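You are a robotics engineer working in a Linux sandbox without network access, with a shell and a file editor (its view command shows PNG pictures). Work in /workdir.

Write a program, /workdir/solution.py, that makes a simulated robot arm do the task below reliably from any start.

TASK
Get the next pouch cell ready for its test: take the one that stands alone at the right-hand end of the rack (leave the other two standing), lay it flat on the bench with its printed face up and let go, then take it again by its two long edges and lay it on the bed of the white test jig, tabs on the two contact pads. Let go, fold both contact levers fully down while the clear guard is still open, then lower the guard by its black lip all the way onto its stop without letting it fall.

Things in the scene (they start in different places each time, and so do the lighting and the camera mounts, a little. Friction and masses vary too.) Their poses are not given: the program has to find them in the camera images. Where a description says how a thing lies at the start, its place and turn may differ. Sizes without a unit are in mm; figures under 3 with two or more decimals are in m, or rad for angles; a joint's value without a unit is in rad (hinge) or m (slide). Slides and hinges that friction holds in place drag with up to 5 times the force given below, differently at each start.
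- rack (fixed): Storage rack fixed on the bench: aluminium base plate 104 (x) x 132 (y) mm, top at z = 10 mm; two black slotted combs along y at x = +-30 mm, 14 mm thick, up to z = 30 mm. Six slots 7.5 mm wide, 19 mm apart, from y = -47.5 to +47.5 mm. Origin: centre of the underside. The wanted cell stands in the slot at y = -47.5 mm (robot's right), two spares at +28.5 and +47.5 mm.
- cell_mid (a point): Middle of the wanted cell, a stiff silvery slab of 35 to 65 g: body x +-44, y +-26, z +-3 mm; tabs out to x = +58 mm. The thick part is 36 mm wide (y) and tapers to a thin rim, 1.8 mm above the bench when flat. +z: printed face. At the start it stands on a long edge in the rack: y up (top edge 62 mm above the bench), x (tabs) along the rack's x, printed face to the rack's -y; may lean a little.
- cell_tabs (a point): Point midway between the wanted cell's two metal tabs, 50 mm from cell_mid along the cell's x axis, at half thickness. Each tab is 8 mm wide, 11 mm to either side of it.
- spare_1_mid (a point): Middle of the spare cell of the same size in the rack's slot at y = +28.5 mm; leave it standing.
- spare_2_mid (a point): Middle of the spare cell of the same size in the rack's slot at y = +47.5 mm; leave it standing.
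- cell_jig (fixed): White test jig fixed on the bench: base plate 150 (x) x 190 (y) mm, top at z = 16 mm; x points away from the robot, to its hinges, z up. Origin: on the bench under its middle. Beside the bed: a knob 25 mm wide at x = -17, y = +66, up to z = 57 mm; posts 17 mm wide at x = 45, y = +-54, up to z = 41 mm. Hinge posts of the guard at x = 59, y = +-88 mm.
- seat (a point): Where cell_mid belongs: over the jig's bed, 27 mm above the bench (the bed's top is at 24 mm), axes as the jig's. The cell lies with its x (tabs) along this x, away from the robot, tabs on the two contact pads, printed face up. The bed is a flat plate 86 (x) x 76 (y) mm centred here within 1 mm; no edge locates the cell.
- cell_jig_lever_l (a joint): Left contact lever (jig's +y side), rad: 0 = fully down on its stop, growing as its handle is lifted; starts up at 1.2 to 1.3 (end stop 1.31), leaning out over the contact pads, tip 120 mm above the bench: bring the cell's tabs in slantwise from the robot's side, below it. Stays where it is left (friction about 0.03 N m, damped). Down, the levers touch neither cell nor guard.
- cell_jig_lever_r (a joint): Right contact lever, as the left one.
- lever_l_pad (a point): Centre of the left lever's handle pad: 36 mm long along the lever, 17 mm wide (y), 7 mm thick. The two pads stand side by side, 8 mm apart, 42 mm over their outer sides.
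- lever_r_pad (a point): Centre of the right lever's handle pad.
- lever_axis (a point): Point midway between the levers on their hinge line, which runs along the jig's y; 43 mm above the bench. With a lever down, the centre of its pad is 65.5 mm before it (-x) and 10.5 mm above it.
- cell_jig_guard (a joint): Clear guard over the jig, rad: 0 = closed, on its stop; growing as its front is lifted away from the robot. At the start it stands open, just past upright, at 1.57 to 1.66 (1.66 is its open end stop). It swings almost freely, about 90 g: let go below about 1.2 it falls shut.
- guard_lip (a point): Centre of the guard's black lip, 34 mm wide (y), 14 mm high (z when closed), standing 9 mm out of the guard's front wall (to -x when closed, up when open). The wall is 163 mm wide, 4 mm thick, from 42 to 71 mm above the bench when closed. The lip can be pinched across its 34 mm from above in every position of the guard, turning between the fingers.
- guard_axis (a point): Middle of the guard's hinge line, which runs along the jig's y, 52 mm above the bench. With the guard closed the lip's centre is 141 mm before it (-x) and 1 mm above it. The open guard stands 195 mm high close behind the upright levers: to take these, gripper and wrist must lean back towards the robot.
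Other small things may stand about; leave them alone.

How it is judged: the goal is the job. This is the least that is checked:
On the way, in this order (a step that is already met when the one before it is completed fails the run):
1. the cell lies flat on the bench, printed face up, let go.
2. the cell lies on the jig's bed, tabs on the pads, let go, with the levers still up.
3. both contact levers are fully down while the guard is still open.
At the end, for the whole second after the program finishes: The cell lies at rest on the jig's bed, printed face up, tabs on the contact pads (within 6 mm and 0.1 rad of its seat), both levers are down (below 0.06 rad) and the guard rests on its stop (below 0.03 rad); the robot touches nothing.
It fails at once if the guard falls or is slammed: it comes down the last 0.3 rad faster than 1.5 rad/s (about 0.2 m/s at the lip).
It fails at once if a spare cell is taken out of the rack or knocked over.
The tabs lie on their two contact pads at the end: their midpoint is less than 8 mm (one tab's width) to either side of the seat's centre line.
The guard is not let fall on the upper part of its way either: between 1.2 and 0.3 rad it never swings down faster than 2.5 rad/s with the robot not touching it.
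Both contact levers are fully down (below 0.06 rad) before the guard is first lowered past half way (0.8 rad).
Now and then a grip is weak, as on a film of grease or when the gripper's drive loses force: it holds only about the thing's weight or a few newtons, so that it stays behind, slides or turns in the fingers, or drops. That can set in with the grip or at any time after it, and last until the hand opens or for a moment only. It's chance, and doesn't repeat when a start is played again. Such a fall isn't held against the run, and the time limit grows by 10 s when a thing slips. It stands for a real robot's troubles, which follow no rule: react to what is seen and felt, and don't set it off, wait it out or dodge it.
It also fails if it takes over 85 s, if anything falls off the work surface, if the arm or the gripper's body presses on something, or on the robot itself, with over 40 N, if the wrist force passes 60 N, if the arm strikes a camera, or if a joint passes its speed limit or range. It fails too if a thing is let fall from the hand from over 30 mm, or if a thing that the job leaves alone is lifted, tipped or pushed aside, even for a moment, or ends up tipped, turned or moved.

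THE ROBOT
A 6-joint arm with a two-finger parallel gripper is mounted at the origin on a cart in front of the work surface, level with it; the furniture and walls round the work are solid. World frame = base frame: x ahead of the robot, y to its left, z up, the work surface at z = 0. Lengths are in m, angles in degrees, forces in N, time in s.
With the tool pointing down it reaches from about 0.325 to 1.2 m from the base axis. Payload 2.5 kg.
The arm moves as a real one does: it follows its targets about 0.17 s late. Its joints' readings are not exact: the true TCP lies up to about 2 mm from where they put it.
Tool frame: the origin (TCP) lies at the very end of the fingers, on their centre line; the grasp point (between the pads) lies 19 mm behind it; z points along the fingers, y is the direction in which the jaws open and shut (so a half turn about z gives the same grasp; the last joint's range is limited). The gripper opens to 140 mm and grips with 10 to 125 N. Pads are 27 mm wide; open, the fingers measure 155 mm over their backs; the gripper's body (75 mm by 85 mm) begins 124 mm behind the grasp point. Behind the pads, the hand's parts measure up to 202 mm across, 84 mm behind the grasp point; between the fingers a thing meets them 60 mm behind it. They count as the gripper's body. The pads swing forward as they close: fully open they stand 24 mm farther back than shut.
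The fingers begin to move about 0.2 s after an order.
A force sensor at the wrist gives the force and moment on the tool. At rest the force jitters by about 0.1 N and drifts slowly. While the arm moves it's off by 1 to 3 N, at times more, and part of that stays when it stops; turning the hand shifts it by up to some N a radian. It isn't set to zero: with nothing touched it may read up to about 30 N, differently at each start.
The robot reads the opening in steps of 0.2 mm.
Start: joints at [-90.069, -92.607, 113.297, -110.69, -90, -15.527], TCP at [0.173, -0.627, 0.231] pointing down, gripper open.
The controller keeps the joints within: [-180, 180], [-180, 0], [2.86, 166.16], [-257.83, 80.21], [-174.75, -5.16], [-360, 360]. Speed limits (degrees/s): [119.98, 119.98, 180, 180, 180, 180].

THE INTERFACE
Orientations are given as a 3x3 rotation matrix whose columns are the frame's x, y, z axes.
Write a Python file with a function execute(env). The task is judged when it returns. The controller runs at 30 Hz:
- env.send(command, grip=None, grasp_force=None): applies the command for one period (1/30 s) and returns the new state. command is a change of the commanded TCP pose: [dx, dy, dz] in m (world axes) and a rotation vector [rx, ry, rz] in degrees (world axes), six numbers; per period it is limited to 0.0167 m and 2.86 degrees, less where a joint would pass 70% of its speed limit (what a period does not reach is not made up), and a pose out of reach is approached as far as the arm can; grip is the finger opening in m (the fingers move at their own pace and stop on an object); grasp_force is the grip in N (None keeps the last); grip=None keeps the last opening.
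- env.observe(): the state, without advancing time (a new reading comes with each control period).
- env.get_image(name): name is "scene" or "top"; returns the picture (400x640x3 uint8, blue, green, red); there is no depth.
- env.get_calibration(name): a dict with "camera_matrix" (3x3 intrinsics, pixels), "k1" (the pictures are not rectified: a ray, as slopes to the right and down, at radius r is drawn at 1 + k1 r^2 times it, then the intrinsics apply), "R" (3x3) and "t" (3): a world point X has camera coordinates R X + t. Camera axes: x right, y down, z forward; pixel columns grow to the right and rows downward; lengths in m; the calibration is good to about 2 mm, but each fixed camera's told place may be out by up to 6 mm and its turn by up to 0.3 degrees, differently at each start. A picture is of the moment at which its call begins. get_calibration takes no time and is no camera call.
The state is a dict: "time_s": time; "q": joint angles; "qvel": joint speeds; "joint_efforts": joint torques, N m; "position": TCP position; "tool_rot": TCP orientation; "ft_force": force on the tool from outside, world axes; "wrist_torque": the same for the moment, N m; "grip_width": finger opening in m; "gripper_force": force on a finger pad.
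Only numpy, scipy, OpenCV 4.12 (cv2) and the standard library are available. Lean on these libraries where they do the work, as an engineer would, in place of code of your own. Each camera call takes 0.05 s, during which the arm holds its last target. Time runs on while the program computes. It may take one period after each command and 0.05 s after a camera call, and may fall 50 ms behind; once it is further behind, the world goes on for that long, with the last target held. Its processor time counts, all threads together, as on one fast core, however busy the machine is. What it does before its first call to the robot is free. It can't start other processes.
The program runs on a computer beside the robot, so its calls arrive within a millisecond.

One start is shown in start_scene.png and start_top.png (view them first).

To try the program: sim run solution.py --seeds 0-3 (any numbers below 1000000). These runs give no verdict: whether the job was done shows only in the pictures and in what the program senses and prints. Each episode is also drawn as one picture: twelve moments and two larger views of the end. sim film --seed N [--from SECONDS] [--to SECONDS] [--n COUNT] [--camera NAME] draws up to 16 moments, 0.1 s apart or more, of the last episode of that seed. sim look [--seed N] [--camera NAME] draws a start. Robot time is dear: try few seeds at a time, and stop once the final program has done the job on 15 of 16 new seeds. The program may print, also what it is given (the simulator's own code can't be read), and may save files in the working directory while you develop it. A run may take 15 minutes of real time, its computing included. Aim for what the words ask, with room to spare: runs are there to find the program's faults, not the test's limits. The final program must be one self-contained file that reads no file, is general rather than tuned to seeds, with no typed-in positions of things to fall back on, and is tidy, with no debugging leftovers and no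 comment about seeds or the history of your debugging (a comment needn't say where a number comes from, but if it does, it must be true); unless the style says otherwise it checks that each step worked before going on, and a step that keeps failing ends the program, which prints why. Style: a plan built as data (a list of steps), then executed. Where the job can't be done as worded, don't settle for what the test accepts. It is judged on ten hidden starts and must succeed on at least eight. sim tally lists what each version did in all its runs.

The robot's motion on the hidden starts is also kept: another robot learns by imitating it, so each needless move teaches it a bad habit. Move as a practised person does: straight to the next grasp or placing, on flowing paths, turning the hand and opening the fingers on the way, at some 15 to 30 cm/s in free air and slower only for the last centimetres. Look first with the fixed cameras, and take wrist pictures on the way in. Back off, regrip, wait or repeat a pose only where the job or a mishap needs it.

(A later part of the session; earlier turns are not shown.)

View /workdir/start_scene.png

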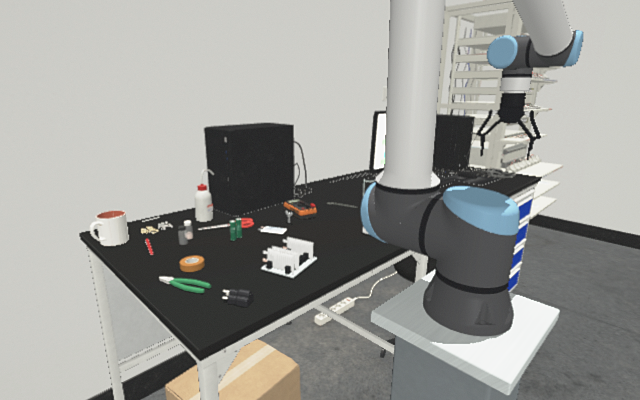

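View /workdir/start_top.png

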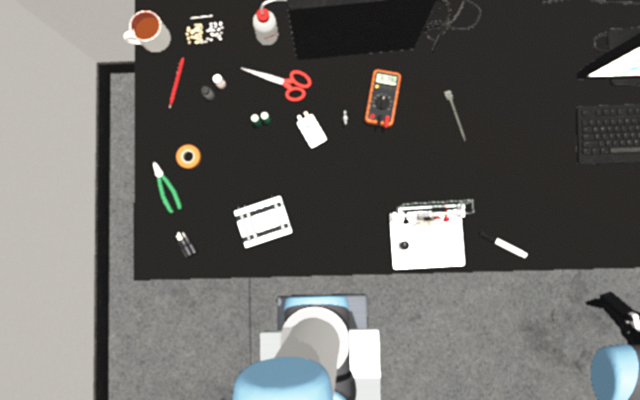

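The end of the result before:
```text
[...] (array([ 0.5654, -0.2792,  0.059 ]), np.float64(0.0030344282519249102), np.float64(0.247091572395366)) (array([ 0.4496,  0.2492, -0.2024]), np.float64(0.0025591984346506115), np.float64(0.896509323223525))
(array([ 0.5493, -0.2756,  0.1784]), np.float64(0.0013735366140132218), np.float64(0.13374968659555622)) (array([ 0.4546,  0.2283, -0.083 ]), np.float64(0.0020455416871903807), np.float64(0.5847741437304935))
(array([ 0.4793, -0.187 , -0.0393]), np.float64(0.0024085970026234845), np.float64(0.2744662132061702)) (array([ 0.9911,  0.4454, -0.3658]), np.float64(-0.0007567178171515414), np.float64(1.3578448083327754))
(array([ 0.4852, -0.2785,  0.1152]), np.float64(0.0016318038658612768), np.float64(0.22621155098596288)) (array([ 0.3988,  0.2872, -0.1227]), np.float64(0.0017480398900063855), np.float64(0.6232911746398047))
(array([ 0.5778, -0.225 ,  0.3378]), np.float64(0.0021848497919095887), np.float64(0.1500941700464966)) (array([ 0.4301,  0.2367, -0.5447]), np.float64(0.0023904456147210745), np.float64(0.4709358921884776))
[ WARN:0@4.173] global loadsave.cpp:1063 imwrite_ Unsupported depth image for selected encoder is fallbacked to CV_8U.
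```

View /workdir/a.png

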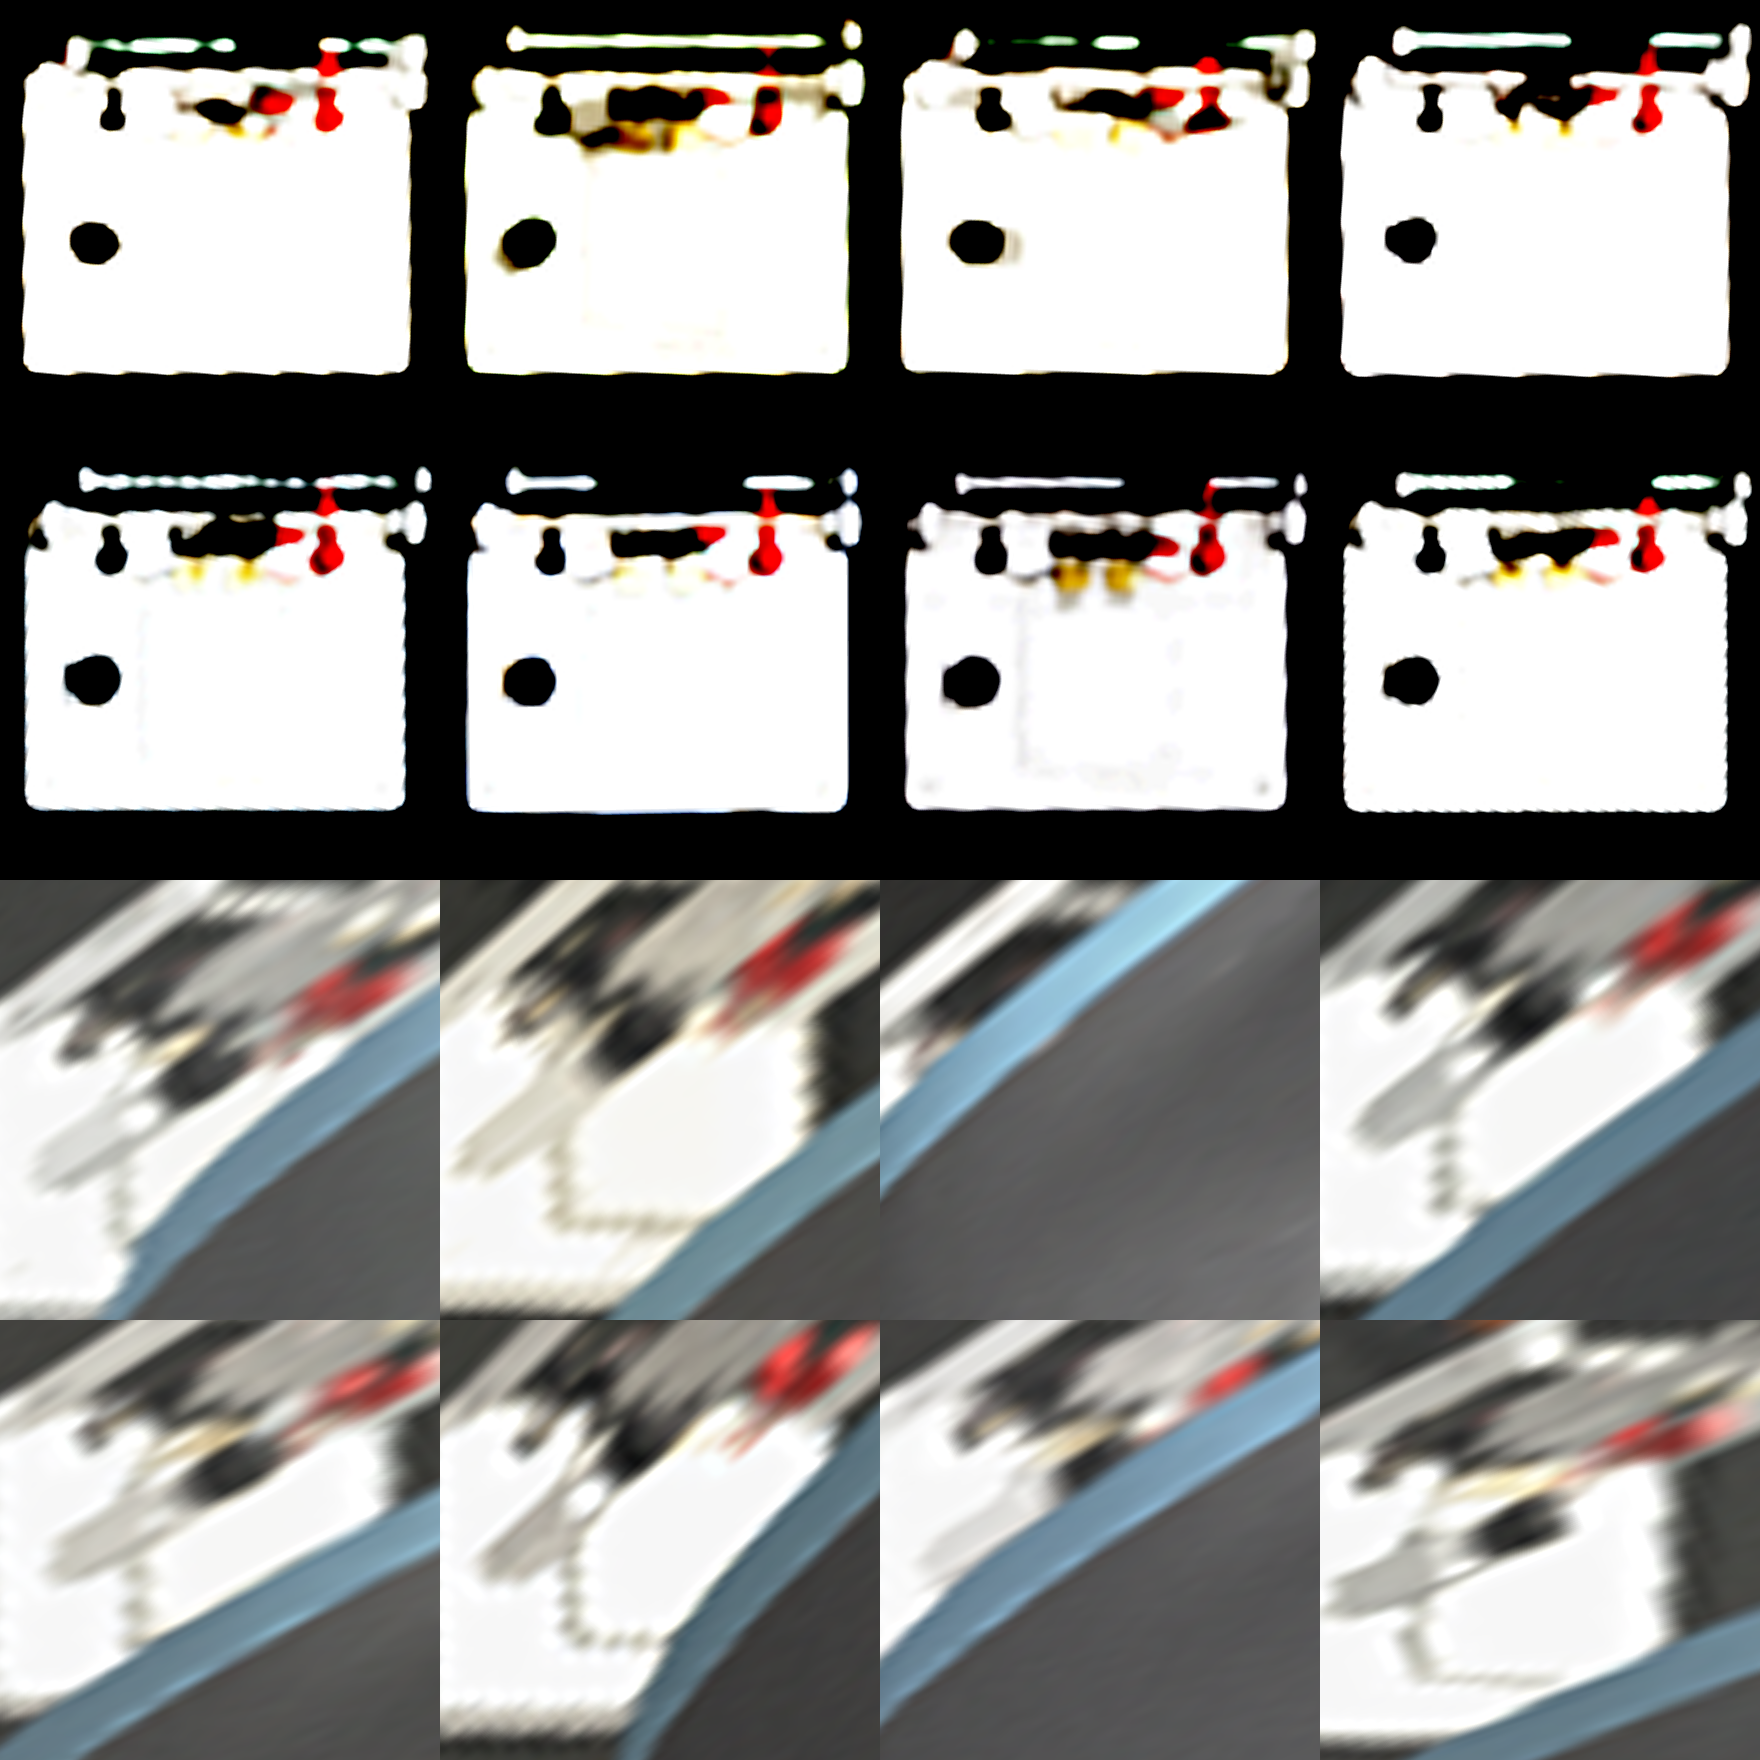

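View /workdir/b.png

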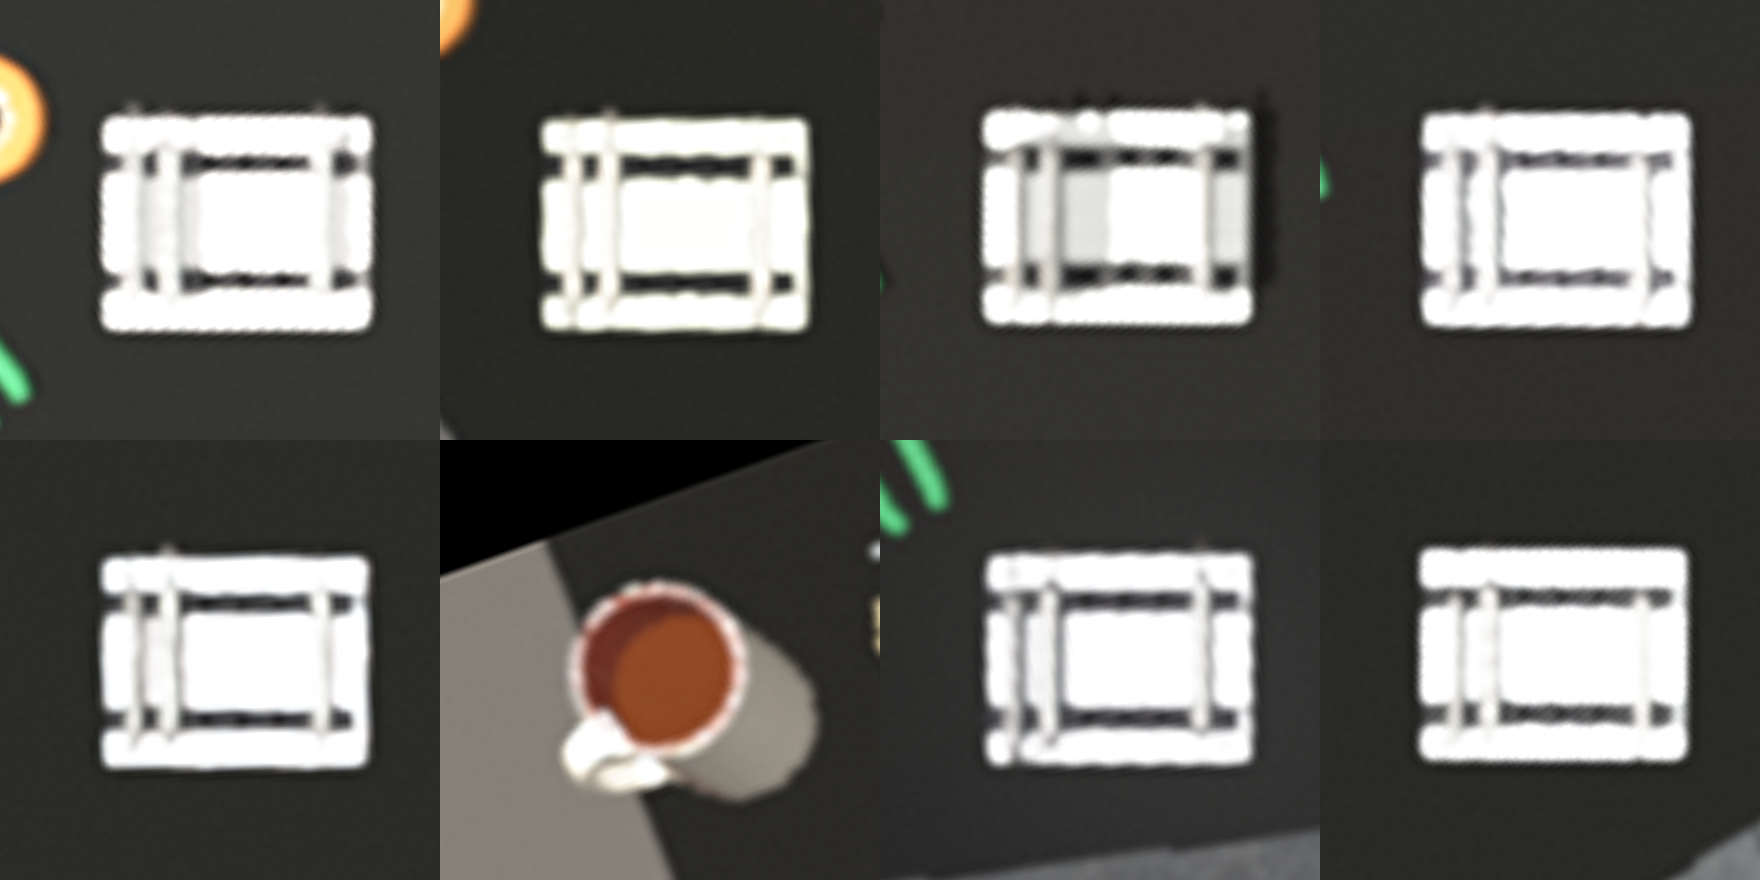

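```bash
cd /workdir; cat > wrap.py <<'E'

# ---- development recorder ----
import pickle as _pk, traceback as _tb
class _Rec:
    def __init__(s,env): s.e=env; s.log=[]; s.im=[]; s.last=env.observe()
    def send(s,c,grip=None,grasp_force=None):
        st=s.e.send(c,grip=grip,grasp_force=grasp_force); s.log.append(dict(st,cmd=np.array(c),grip=grip)); return st
    def observe(s): return s.e.observe()
    def get_calibration(s,n): return s.e.get_calibration(n)
    def get_image(s,n):
        st=s.e.observe(); im=s.e.get_image(n); s.im.append((n,st,im)); return im
_ex=execute
def execute(env):
    r=_Rec(env); cal={n:env.get_calibration(n) for n in('top','scene')}
    try: _ex(r)
    except Exception: print(_tb.format_exc())
    finally:
        k='%d'%(abs(cal['top']['t'][1])*1e5)
        _pk.dump(dict(log=r.log,im=r.im,cal=cal),open(f'/workdir/d/r{k}.pkl','wb')); print('rec',k)
E
cat > core0.py <<'E'
from scipy.spatial.transform import Rotation as Rot
from collections import deque
DT=1/30
DOWN=Rot.from_matrix(np.diag([1.,-1,-1]))
def rot(p): return Rot.from_euler('ZYX',[p[3],-p[4],p[5]])*DOWN
def pose_of(s):
    a=(Rot.from_matrix(s['tool_rot'])*DOWN.inv()).as_euler('ZYX');return np.r_[s['position'],a[0],-a[1],a[2]]
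class Arm:
    def __init__(s,env):
        s.env=env;s.s=env.observe();s.cmd=pose_of(s.s);s.w=np.hanning(13)[1:-1];s.w/=s.w.sum();s.reset(s.cmd);s.grip=None;s.gf=None
    def reset(s,p): s.ref=np.array(p);s.q=deque([s.ref]*len(s.w),len(s.w))
    def tick(s,p=None):
        if p is not None:s.ref=np.array(p)
        s.q.append(s.ref);n=s.w@np.array(s.q)
        s.s=s.env.send(np.r_[n[:3]-s.cmd[:3],(rot(n)*rot(s.cmd).inv()).as_rotvec(degrees=True)],grip=s.grip,grasp_force=s.gf);s.cmd=n
    def go(s,p,v=.25,stop=None):
        a=s.ref;p=np.array(p,float);n=max(1,int(np.ceil(max(np.linalg.norm(p[:3]-a[:3])/v,np.linalg.norm(p[3:]-a[3:])/1.1)/DT)))
        for i in range(n):
            s.tick(a+(p-a)*(i+1)/n)
            if stop and stop(): s.reset(pose_of(s.s));return True
    def wait(s,t):
        for i in range(int(t/DT)):s.tick()
    def snap(s,tag):
        s.env.get_image('top');s.env.get_image('scene');print(tag,round(s.s['time_s'],2),pose_of(s.s).round(4),(pose_of(s.s)-s.cmd).round(4),s.s['q'].round(0),s.s['ft_force'].round(1),s.s['grip_width'])
def at(f,x,y,z,lean=0,roll=0): return np.r_[W(f,[x,y,z]),f[2],np.radians(lean),np.radians(roll)]
def execute(env):
    np.set_printoptions(precision=4,suppress=True,linewidth=200)
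    c=env.get_calibration('top');j,r=find(env.get_image('top'),c);j=j[0];r=r[0];a=Arm(env);a.snap('start')
    a.go(at(j,-.05,0,.26));a.grip=.03
    a.go(at(r,0,-.0475,.12));a.go(at(r,0,-.0475,.042),.1);a.wait(.7);a.snap('pre')
    f0=a.s['ft_force'];a.grip=0;a.gf=15;ey=W([0,0,r[2]],[0,1,0])
    for i in range(45):
        f=(a.s['ft_force']-f0)@ey;p=a.ref.copy();p[:3]+=ey*np.clip(f*.001,-.012,.012)*DT;a.reset(p);a.tick()
    a.gf=40;a.wait(.4);a.snap('grasp')
    p=a.ref.copy();p[2]+=.045;a.go(p,.1)
    L=[.5,-.02,j[2]];e=np.radians(40)
    a.go(at(L,0,.032*np.cos(e),.06,0,-50));a.go(at(L,0,.032*np.cos(e),.032*np.sin(e)+.006,0,-50),.1);a.wait(.7);a.snap('tilt')
    f0=a.s['ft_force'];print(a.go(at(L,0,.032*np.cos(e),.032*np.sin(e)-.004,0,-50),.008,lambda:(a.s['ft_force']-f0)[2]>3));a.wait(.5);a.snap('touch')
    a.grip=.014;a.wait(.5);p=a.ref.copy();p[:3]+=W([0,0,L[2]],[0,.035,0.002]);a.go(p,.05);a.wait(.7);a.snap('rel')
    a.go(at(L,0,.04,.07,0,-25));a.grip=.08;a.go(at(L,0,.026,.04));a.wait(.7);a.snap('above')
    a.go(at(L,0,.026,.008),.1);a.wait(.6);f0=a.s['ft_force'];print(a.go(at(L,0,.026,-.012),.008,lambda:(a.s['ft_force']-f0)[2]>4));a.wait(.5);a.snap('bench')
    a.go(at(L,0,.026,.08),.1);a.grip=.017;a.go(at(j,-.05,0,.12));a.go(at(j,-.012,0,.04));a.wait(.7);a.snap('seat')
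    a.go(at(j,-.02,0,.13,35));a.wait(.7);a.snap('lean')
    a.go(at(j,-.085,0,.07,40));a.wait(.7);a.snap('lean2')
E
(sed '/^if __name__/,$d' vis.py; cat core0.py wrap.py) > dev.py; sim run dev.py --seeds 1
```

```text
seed 1: ran (25.98 s)
  peaks (forces smoothed over 0.04 s; joint_speed as a share of its limit): {'wrist_N': 41.92, 'joint_speed': 0.4}
  printed:
    start 0.05 [ 0.1732 -0.6265  0.2312 -1.301  -0.     -0.    ] [0. 0. 0. 0. 0. 0.] [ -90.  -93.  113. -111.  -90.  -16.] [ 1.1 -7.1 -3.2] 0.13991900000000002
    pre 5.42 [ 0.4924  0.1809  0.0421 -0.0969 -0.      0.    ] [-0.      0.      0.0001  0.     -0.      0.    ] [   1.  -94.  137. -133.  -90.    6.] [ 1.8 -5.5 -3.2] 0.029999
    grasp 7.42 [ 0.4922  0.1756  0.0422 -0.097   0.0005 -0.0005] [ 0.0003 -0.0002  0.0002 -0.      0.0005 -0.0005] [   0.  -94.  137. -133.  -90.    6.] [ 0.6 -9.1  1.2] 0.003664
    tilt 9.88 [ 0.4989  0.0045  0.0266  0.0448 -0.0001 -0.8726] [-0.     -0.      0.     -0.     -0.0001  0.    ] [  12.  -77.  138. -140. -139.   14.] [ 1.5 -4.8 -4.5] 0.003664
    None
    touch 11.75 [ 0.4995  0.0044  0.0174  0.0452  0.0013 -0.8737] [ 0.0006 -0.0001  0.0008  0.0005  0.0013 -0.001 ] [  12.  -76.  138. -141. -139.   14.] [-0.9 -1.1  9.9] 0.003664
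    rel 13.78 [ 0.4973  0.0394  0.0186  0.0449  0.     -0.8727] [ 0.     -0.      0.      0.0001  0.     -0.    ] [  16.  -76.  136. -135. -138.   20.] [ 1.6 -4.8 -4. ] 0.013969
    above 15.38 [ 0.4989  0.0059  0.0401  0.0447 -0.     -0.0008] [ 0.     -0.      0.0001 -0.0001 -0.     -0.0008] [ -20.  -97.  140. -133.  -90.  -22.] [ 1.8 -5.5 -3.3] 0.079921
    True
    bench 19.12 [ 0.4989  0.006  -0.0067  0.045   0.0002 -0.    ] [-0.      0.      0.0001  0.0001  0.      0.    ] [ -20.  -92.  142. -140.  -90.  -22.] [-2.9 -5.1  4.7] 0.079921
    seat 22.05 [ 0.5179 -0.1984  0.0401  0.0448 -0.0001  0.0001] [-0.0001  0.      0.0001  0.     -0.0001  0.0001] [ -39.  -91.  134. -134.  -90.  -42.] [ 1.7 -5.6 -3.3] 0.016946
    lean 23.42 [ 0.51   -0.1988  0.1299  0.0446  0.6101  0.    ] [-0.     -0.     -0.0001 -0.0001 -0.0008  0.    ] [ -63. -113.  151. -145.  -59.  -61.] [ 0.8 -5.4 -2.7] 0.016946
    lean2 24.58 [ 0.4452 -0.2017  0.0701  0.0447  0.698   0.    ] [ 0.0001 -0.      0.0001 -0.0001 -0.0002  0.    ] [ -80. -119.  161. -138.  -50.  -80.] [ 0.7 -5.4 -2.8] 0.016946
    rec 49252
seed 1 drawn, picture: /workdir/pics/film_11_1.png
1 run
```

View /workdir/pics/film_11_1.png

```bash
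cd /workdir; cp d/r49252.pkl d/explore1.pkl; cat > v2.py <<'E'
import pickle,cv2,numpy as np,sys
np.set_printoptions(precision=2,suppress=True,linewidth=200)
d=pickle.load(open('d/explore1.pkl','rb'))
T=[cv2.resize(i[60:330,170:470],None,fx=1.6,fy=1.6,interpolation=cv2.INTER_CUBIC) for n,s,i in d['im'][1:] if n=='top']
S=[cv2.resize(i[40:310,150:450],None,fx=1.6,fy=1.6,interpolation=cv2.INTER_CUBIC) for n,s,i in d['im'] if n=='scene']
for L,f in((T,'a.png'),(S,'b.png')):
    L+=[L[0]*0]*(12-len(L));cv2.imwrite(f,np.vstack([np.hstack(L[k:k+4]) for k in(0,4,8)]))
for s in d['log']:
    t=s['time_s']
    if 5.4<t<7.4 or 10.6<t<13 or 18.2<t<19.1: print(round(t,2),s['position']*1e3,s['ft_force'],round(s['grip_width']*1e3,1),round(s['gripper_force'],1))
E
python3 v2.py
```

View /workdir/a.png

View /workdir/b.png

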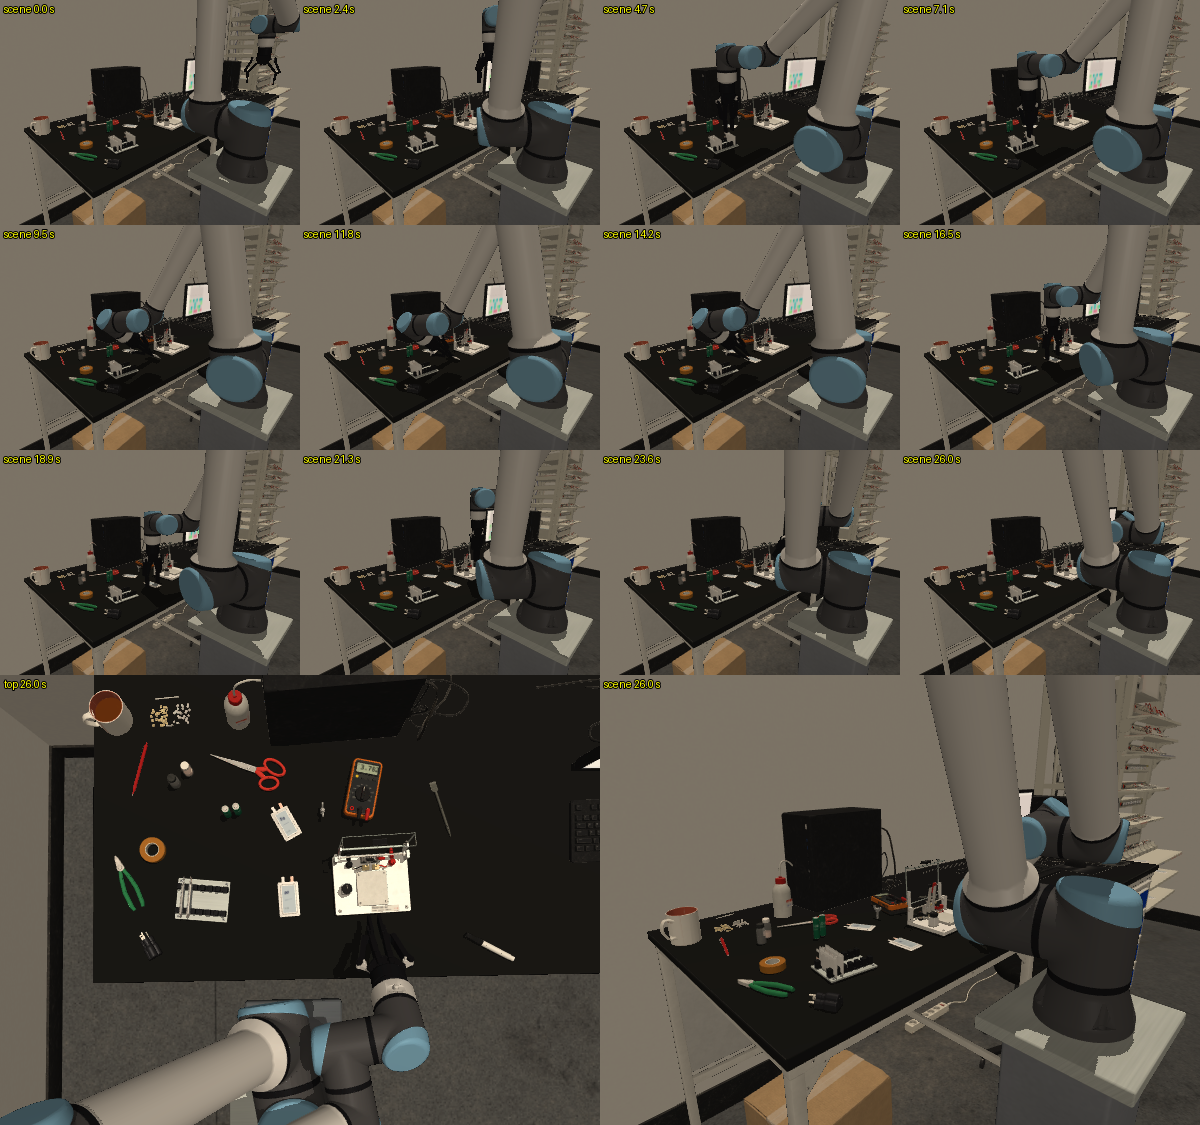

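```text
5.42 [492.4  180.93  42.06] [ 1.77 -5.52 -3.24] 30.0 0.0
5.55 [492.42 180.9   42.01] [ 1.72 -5.53 -3.14] 30.0 0.0
5.58 [492.45 180.89  42.05] [ 1.62 -5.48 -3.09] 30.0 0.0
5.62 [492.43 180.9   42.02] [ 1.66 -5.5  -3.12] 30.0 0.0
5.65 [492.41 180.91  42.03] [ 1.65 -5.51 -3.2 ] 30.0 0.0
5.68 [492.47 180.91  42.04] [ 1.68 -5.55 -3.17] 30.0 0.0
5.72 [492.43 180.89  42.01] [ 1.69 -5.48 -3.17] 30.0 0.0
5.75 [492.43 180.88  42.01] [ 1.66 -5.11 -2.9 ] 24.0 0.3
5.78 [492.43 180.9   42.02] [ 1.74 -5.52 -3.22] 16.0 0.0
5.82 [492.43 180.46  42.04] [ -4.67 -33.74   6.  ] 8.0 14.4
5.85 [492.39 179.8   42.05] [ -4.62 -22.35   6.81] 6.9 17.9
5.88 [492.43 179.74  42.11] [ -4.26 -22.22   5.88] 6.9 17.5
5.92 [492.44 179.64  42.12] [ -4.06 -21.6    5.55] 6.9 17.3
5.95 [492.45 179.53  42.13] [ -3.86 -20.28   5.34] 6.9 17.1
5.98 [492.41 179.42  42.13] [ -3.74 -18.97   5.23] 6.9 16.6
6.02 [492.42 179.25  42.16] [ -3.15 -16.92   4.93] 6.9 16.1
6.05 [492.37 179.06  42.14] [ -2.54 -15.55   4.55] 6.9 15.3
6.08 [492.38 178.85  42.16] [ -2.01 -13.79   4.1 ] 6.9 14.5
6.12 [492.37 178.61  42.17] [ -1.87 -11.62   3.68] 6.9 13.9
6.15 [492.32 178.38  42.17] [ -1.5  -10.11   3.19] 6.9 13.8
6.18 [492.31 178.15  42.2 ] [-1.02 -9.13  2.35] 6.6 13.8
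6.22 [492.3  177.92  42.2 ] [-0.77 -7.11  2.23] 6.6 13.6
6.25 [492.31 177.71  42.21] [-0.41 -6.35  2.28] 6.6 13.6
6.28 [492.31 177.54  42.24] [-0.05 -6.26  2.04] 6.4 13.6
6.32 [492.3  177.36  42.23] [ 0.71 -6.94  0.77] 6.4 13.7
6.35 [492.34 177.21  42.25] [ 1.03 -6.89  0.65] 6.2 13.8
6.38 [492.37 177.07  42.27] [ 0.96 -6.49  0.61] 6.2 13.7
6.42 [492.34 177.01  42.27] [ 1.33 -6.7   0.48] 6.2 13.8
6.45 [492.33 176.91  42.24] [ 1.5  -7.11  0.08] 6.2 13.8
6.48 [492.31 176.81  42.24] [ 1.48 -6.71  0.15] 6.2 13.8
6.52 [492.32 176.79  42.26] [ 1.31 -6.61  0.36] 6.0 13.8
6.55 [492.31 176.74  42.25] [ 1.45 -7.4  -0.26] 6.0 13.8
6.58 [492.31 176.64  42.24] [ 1.58 -7.27 -0.12] 6.0 13.9
6.62 [492.29 176.6   42.24] [ 1.59 -6.94 -0.16] 6.0 13.9
6.65 [492.31 176.56  42.25] [ 1.58 -6.81 -0.05] 6.0 13.9
6.68 [492.32 176.53  42.25] [ 1.56 -6.69 -0.33] 6.0 13.8
6.72 [492.32 176.45  42.26] [ 1.64 -7.36 -0.44] 6.0 13.9
6.75 [492.27 176.4   42.24] [ 1.78 -6.86 -0.3 ] 5.7 13.9
6.78 [492.28 176.35  42.25] [ 1.6  -6.75 -0.33] 5.7 13.9
6.82 [492.26 176.29  42.22] [ 1.8  -7.16 -0.74] 5.7 14.0
6.85 [492.25 176.23  42.21] [ 1.77 -6.81 -0.51] 5.7 14.0
6.88 [492.24 176.19  42.22] [ 1.83 -7.55 -1.35] 5.7 14.1
6.92 [492.25 176.14  42.23] [ 1.73 -7.06 -0.92] 5.7 14.0
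6.95 [492.19 176.11  42.17] [ 1.76 -6.89 -0.8 ] 5.7 14.0
6.98 [492.22 176.06  42.21] [ 1.75 -6.87 -0.74] 5.7 14.0
7.02 [492.21 175.98  42.21] [ 2.04 -7.93 -1.38] 5.5 14.1
7.05 [492.23 175.79  42.25] [  0.4  -10.92   1.67] 3.7 40.4
7.08 [492.18 175.7   42.22] [ 0.44 -9.89  1.62] 3.7 40.2
7.12 [492.2  175.68  42.23] [ 0.38 -9.5   1.5 ] 3.7 40.1
7.15 [492.22 175.67  42.23] [ 0.57 -9.36  1.36] 3.7 40.1
7.18 [492.22 175.64  42.25] [ 0.55 -9.35  1.2 ] 3.7 40.1
7.22 [492.21 175.64  42.25] [ 0.62 -9.06  1.28] 3.7 40.1
7.25 [492.22 175.65  42.27] [ 0.53 -9.15  1.27] 3.7 40.1
7.28 [492.21 175.65  42.24] [ 0.72 -9.12  1.21] 3.7 40.1
7.32 [492.19 175.64  42.22] [ 0.64 -9.12  1.34] 3.7 40.1
7.35 [492.19 175.65  42.26] [ 0.59 -9.16  1.18] 3.7 40.1
7.38 [492.22 175.63  42.26] [ 0.64 -9.02  1.23] 3.7 40.1
10.62 [498.9    4.52  24.15] [ 1.91 -4.71 -4.75] 3.7 39.2
10.65 [498.91   4.51  23.91] [ 1.7  -4.83 -4.69] 3.7 39.2
10.68 [498.9    4.51  23.64] [ 1.5  -5.03 -4.55] 3.7 39.2
10.72 [498.86   4.53  23.35] [ 1.49 -4.92 -4.57] 3.7 39.2
10.75 [498.86   4.48  23.08] [ 1.69 -4.69 -4.74] 3.7 39.2
10.78 [498.89   4.51  22.85] [ 1.67 -4.41 -4.75] 3.7 39.2
10.82 [498.89   4.5   22.58] [ 1.44 -4.59 -4.62] 3.7 39.2
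10.85 [498.88   4.5   22.32] [ 1.48 -4.53 -4.43] 3.7 39.2
10.88 [498.88   4.49  22.03] [ 1.66 -4.82 -4.59] 3.7 39.2
10.92 [498.91   4.51  21.79] [ 1.8  -4.66 -4.49] 3.7 39.2
10.95 [498.89   4.53  21.53] [ 1.8  -4.57 -4.37] 3.7 39.2
10.98 [498.86   4.5   21.23] [ 1.72 -4.86 -4.47] 3.7 39.2
11.02 [498.89   4.5   20.99] [ 1.57 -4.83 -4.54] 3.7 39.2
11.05 [498.89   4.52  20.73] [ 1.47 -4.75 -4.45] 3.7 39.2
11.08 [498.9    4.51  20.48] [ 1.36 -4.8  -4.27] 3.7 39.2
11.12 [498.87   4.48  20.21] [ 1.74 -4.81 -4.57] 3.7 39.2
11.15 [498.9    4.54  19.94] [ 1.74 -4.79 -4.85] 3.7 39.2
11.18 [498.87   4.52  19.67] [ 1.59 -4.75 -4.53] 3.7 39.2
11.22 [498.91   4.52  19.44] [ 1.72 -4.6  -3.93] 3.7 39.2
11.25 [498.91   4.5   19.18] [ 1.62 -4.17 -2.44] 3.7 39.5
11.28 [498.99   4.47  19.  ] [ 1.24 -3.79 -1.02] 3.7 39.9
11.32 [499.01   4.47  18.77] [ 0.91 -3.11  0.48] 3.7 40.3
11.35 [499.09   4.46  18.61] [ 0.79 -2.8   1.81] 3.7 40.8
11.38 [499.17   4.44  18.43] [ 0.48 -2.68  3.36] 3.7 41.3
11.42 [499.24   4.44  18.25] [ 0.27 -2.19  4.42] 3.7 41.8
11.45 [499.28   4.42  18.07] [-0.01 -2.06  5.67] 3.7 42.4
11.48 [499.33   4.42  17.92] [-0.41 -1.43  7.03] 3.7 42.9
11.52 [499.4    4.4   17.79] [-0.48 -1.39  7.86] 3.7 43.4
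11.55 [499.42   4.41  17.66] [-0.55 -1.26  8.62] 3.7 43.8
11.58 [499.49   4.44  17.58] [-0.69 -1.11  9.  ] 3.7 44.2
11.62 [499.51   4.43  17.51] [-1.18 -0.66  9.53] 3.7 44.5
11.65 [499.52   4.4   17.47] [-1.1  -0.67  9.88] 3.7 44.7
11.68 [499.55   4.41  17.43] [-1.06 -1.05  9.75] 3.7 44.8
11.72 [499.55   4.4   17.42] [-1.36 -0.53 10.4 ] 3.7 44.9
11.75 [499.55   4.4   17.4 ] [-0.91 -1.1   9.88] 3.7 44.9
11.88 [499.53   4.4   17.34] [-1.35 -0.62 10.32] 3.7 45.1
11.92 [499.55   4.39  17.35] [-1.42 -0.58 10.38] 3.7 45.1
11.95 [499.54   4.4   17.33] [-1.41 -0.67 10.42] 3.7 45.1
11.98 [499.54   4.4   17.34] [-1.25 -0.66 10.33] 3.7 45.1
12.02 [499.57   4.41  17.37] [-1.33 -0.64 10.43] 3.7 45.1
12.05 [499.58   4.4   17.37] [-1.38 -0.65 10.42] 3.7 45.1
12.08 [499.41   4.45  17.16] [ 2.08 -4.77 -4.59] 9.6 0.0
12.12 [499.14   4.53  16.84] [ 1.57 -4.67 -4.81] 13.5 0.2
12.15 [499.     4.52  16.69] [ 1.62 -4.7  -4.57] 14.0 0.1
12.18 [498.91   4.49  16.6 ] [ 1.67 -4.71 -4.34] 14.0 0.1
12.22 [498.88   4.51  16.58] [ 1.78 -4.71 -4.29] 14.0 0.1
12.25 [498.92   4.51  16.59] [ 1.78 -4.63 -4.32] 14.0 0.1
12.28 [498.94   4.53  16.59] [ 1.74 -4.71 -4.34] 14.0 0.1
12.32 [498.94   4.51  16.59] [ 1.7  -4.68 -4.31] 14.0 0.1
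12.35 [498.91   4.52  16.59] [ 1.75 -4.78 -4.3 ] 14.0 0.1
12.38 [498.92   4.5   16.59] [ 1.72 -4.74 -4.33] 14.0 0.1
12.42 [498.9    4.51  16.58] [ 1.7  -4.83 -4.26] 14.0 0.1
12.45 [498.91   4.49  16.59] [ 1.71 -4.82 -4.22] 14.0 0.1
12.48 [498.94   4.53  16.59] [ 1.61 -4.87 -4.29] 14.0 0.1
12.52 [498.91   4.6   16.59] [ 1.55 -4.89 -4.11] 14.0 0.1
12.55 [498.86   4.72  16.59] [ 1.77 -4.97 -4.15] 14.0 0.1
12.58 [498.88   5.03  16.6 ] [ 1.73 -4.84 -4.35] 14.0 0.1
12.62 [498.83   5.39  16.62] [ 1.82 -5.05 -4.14] 14.0 0.1
12.65 [498.81   6.    16.64] [ 1.72 -5.02 -3.98] 14.0 0.1
12.68 [498.75   6.79  16.66] [ 1.49 -5.13 -4.03] 14.0 0.1
12.72 [498.73   7.77  16.74] [ 1.27 -5.51 -3.71] 14.0 0.1
12.75 [498.66   8.88  16.8 ] [ 1.24 -5.57 -3.87] 14.0 0.1
12.78 [498.63  10.15  16.88] [ 1.33 -5.27 -4.07] 14.0 0.1
12.82 [498.58  11.51  16.96] [ 1.83 -4.97 -4.26] 14.0 0.1
12.85 [498.51  12.94  17.04] [ 1.8  -4.8  -4.32] 14.0 0.1
12.88 [498.48  14.44  17.12] [ 1.89 -5.03 -4.28] 14.0 0.1
12.92 [498.41  15.94  17.2 ] [ 2.12 -4.79 -3.78] 14.0 0.1
12.95 [498.31  17.47  17.28] [ 1.9  -4.68 -3.74] 14.0 0.1
12.98 [498.27  19.03  17.39] [ 1.88 -5.5  -4.04] 14.0 0.1
18.22 [498.83   5.99  -3.75] [ 1.8  -5.5  -2.97] 79.9 0.0
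18.25 [498.85   5.97  -4.  ] [ 1.76 -5.54 -2.94] 79.9 0.0
18.28 [498.87   5.98  -4.26] [ 1.73 -5.35 -3.04] 79.9 0.0
18.32 [498.84   5.99  -4.55] [ 1.83 -5.34 -3.28] 79.9 0.0
18.35 [498.85   5.99  -4.81] [ 1.77 -5.42 -3.09] 79.9 0.0
18.38 [498.86   5.98  -5.06] [ 1.68 -5.41 -3.1 ] 79.9 0.0
18.42 [498.85   5.97  -5.34] [ 1.61 -5.57 -3.17] 79.9 0.0
18.45 [498.83   5.99  -5.6 ] [ 1.41 -5.3  -3.13] 79.9 0.0
18.48 [498.88   5.98  -5.85] [ 1.44 -5.47 -3.08] 79.9 0.0
18.52 [498.84   5.99  -6.15] [ 1.51 -5.38 -3.03] 79.9 0.0
18.55 [498.81   5.98  -6.42] [ 1.45 -5.39 -3.01] 79.9 0.0
18.58 [498.88   5.95  -6.66] [ 1.18 -5.47 -1.95] 79.9 0.8
18.62 [498.95   5.97  -6.81] [-8.37 -3.61 20.36] 79.9 12.0
18.65 [499.01   6.    -6.93] [-15.32  -2.92  33.9 ] 80.2 18.7
18.68 [499.11   6.    -6.94] [-19.36  -2.7   41.14] 80.2 22.2
18.72 [499.08   5.98  -6.88] [-16.27  -3.46  32.31] 80.2 17.7
18.75 [499.03   6.    -6.83] [-11.87  -4.11  22.69] 80.2 12.9
18.78 [499.     5.97  -6.77] [-8.84 -4.37 16.  ] 80.2 9.6
18.82 [498.97   6.    -6.75] [-6.64 -4.78 11.7 ] 80.2 7.5
18.85 [498.95   5.97  -6.74] [-5.09 -4.76  9.16] 80.2 6.2
18.88 [498.95   5.97  -6.71] [-4.24 -5.    7.42] 80.2 5.3
18.92 [498.94   5.98  -6.71] [-3.76 -5.09  6.37] 80.2 4.8
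18.95 [498.92   5.99  -6.72] [-3.29 -5.01  5.67] 79.9 4.5
18.98 [498.95   6.    -6.69] [-3.18 -5.08  5.24] 79.9 4.3
19.02 [498.95   6.02  -6.69] [-3.03 -5.1   5.01] 79.9 4.2
19.05 [498.92   6.    -6.7 ] [-2.89 -4.97  4.9 ] 79.9 4.1
19.08 [498.93   5.98  -6.7 ] [-2.91 -5.08  4.88] 79.9 4.0
```

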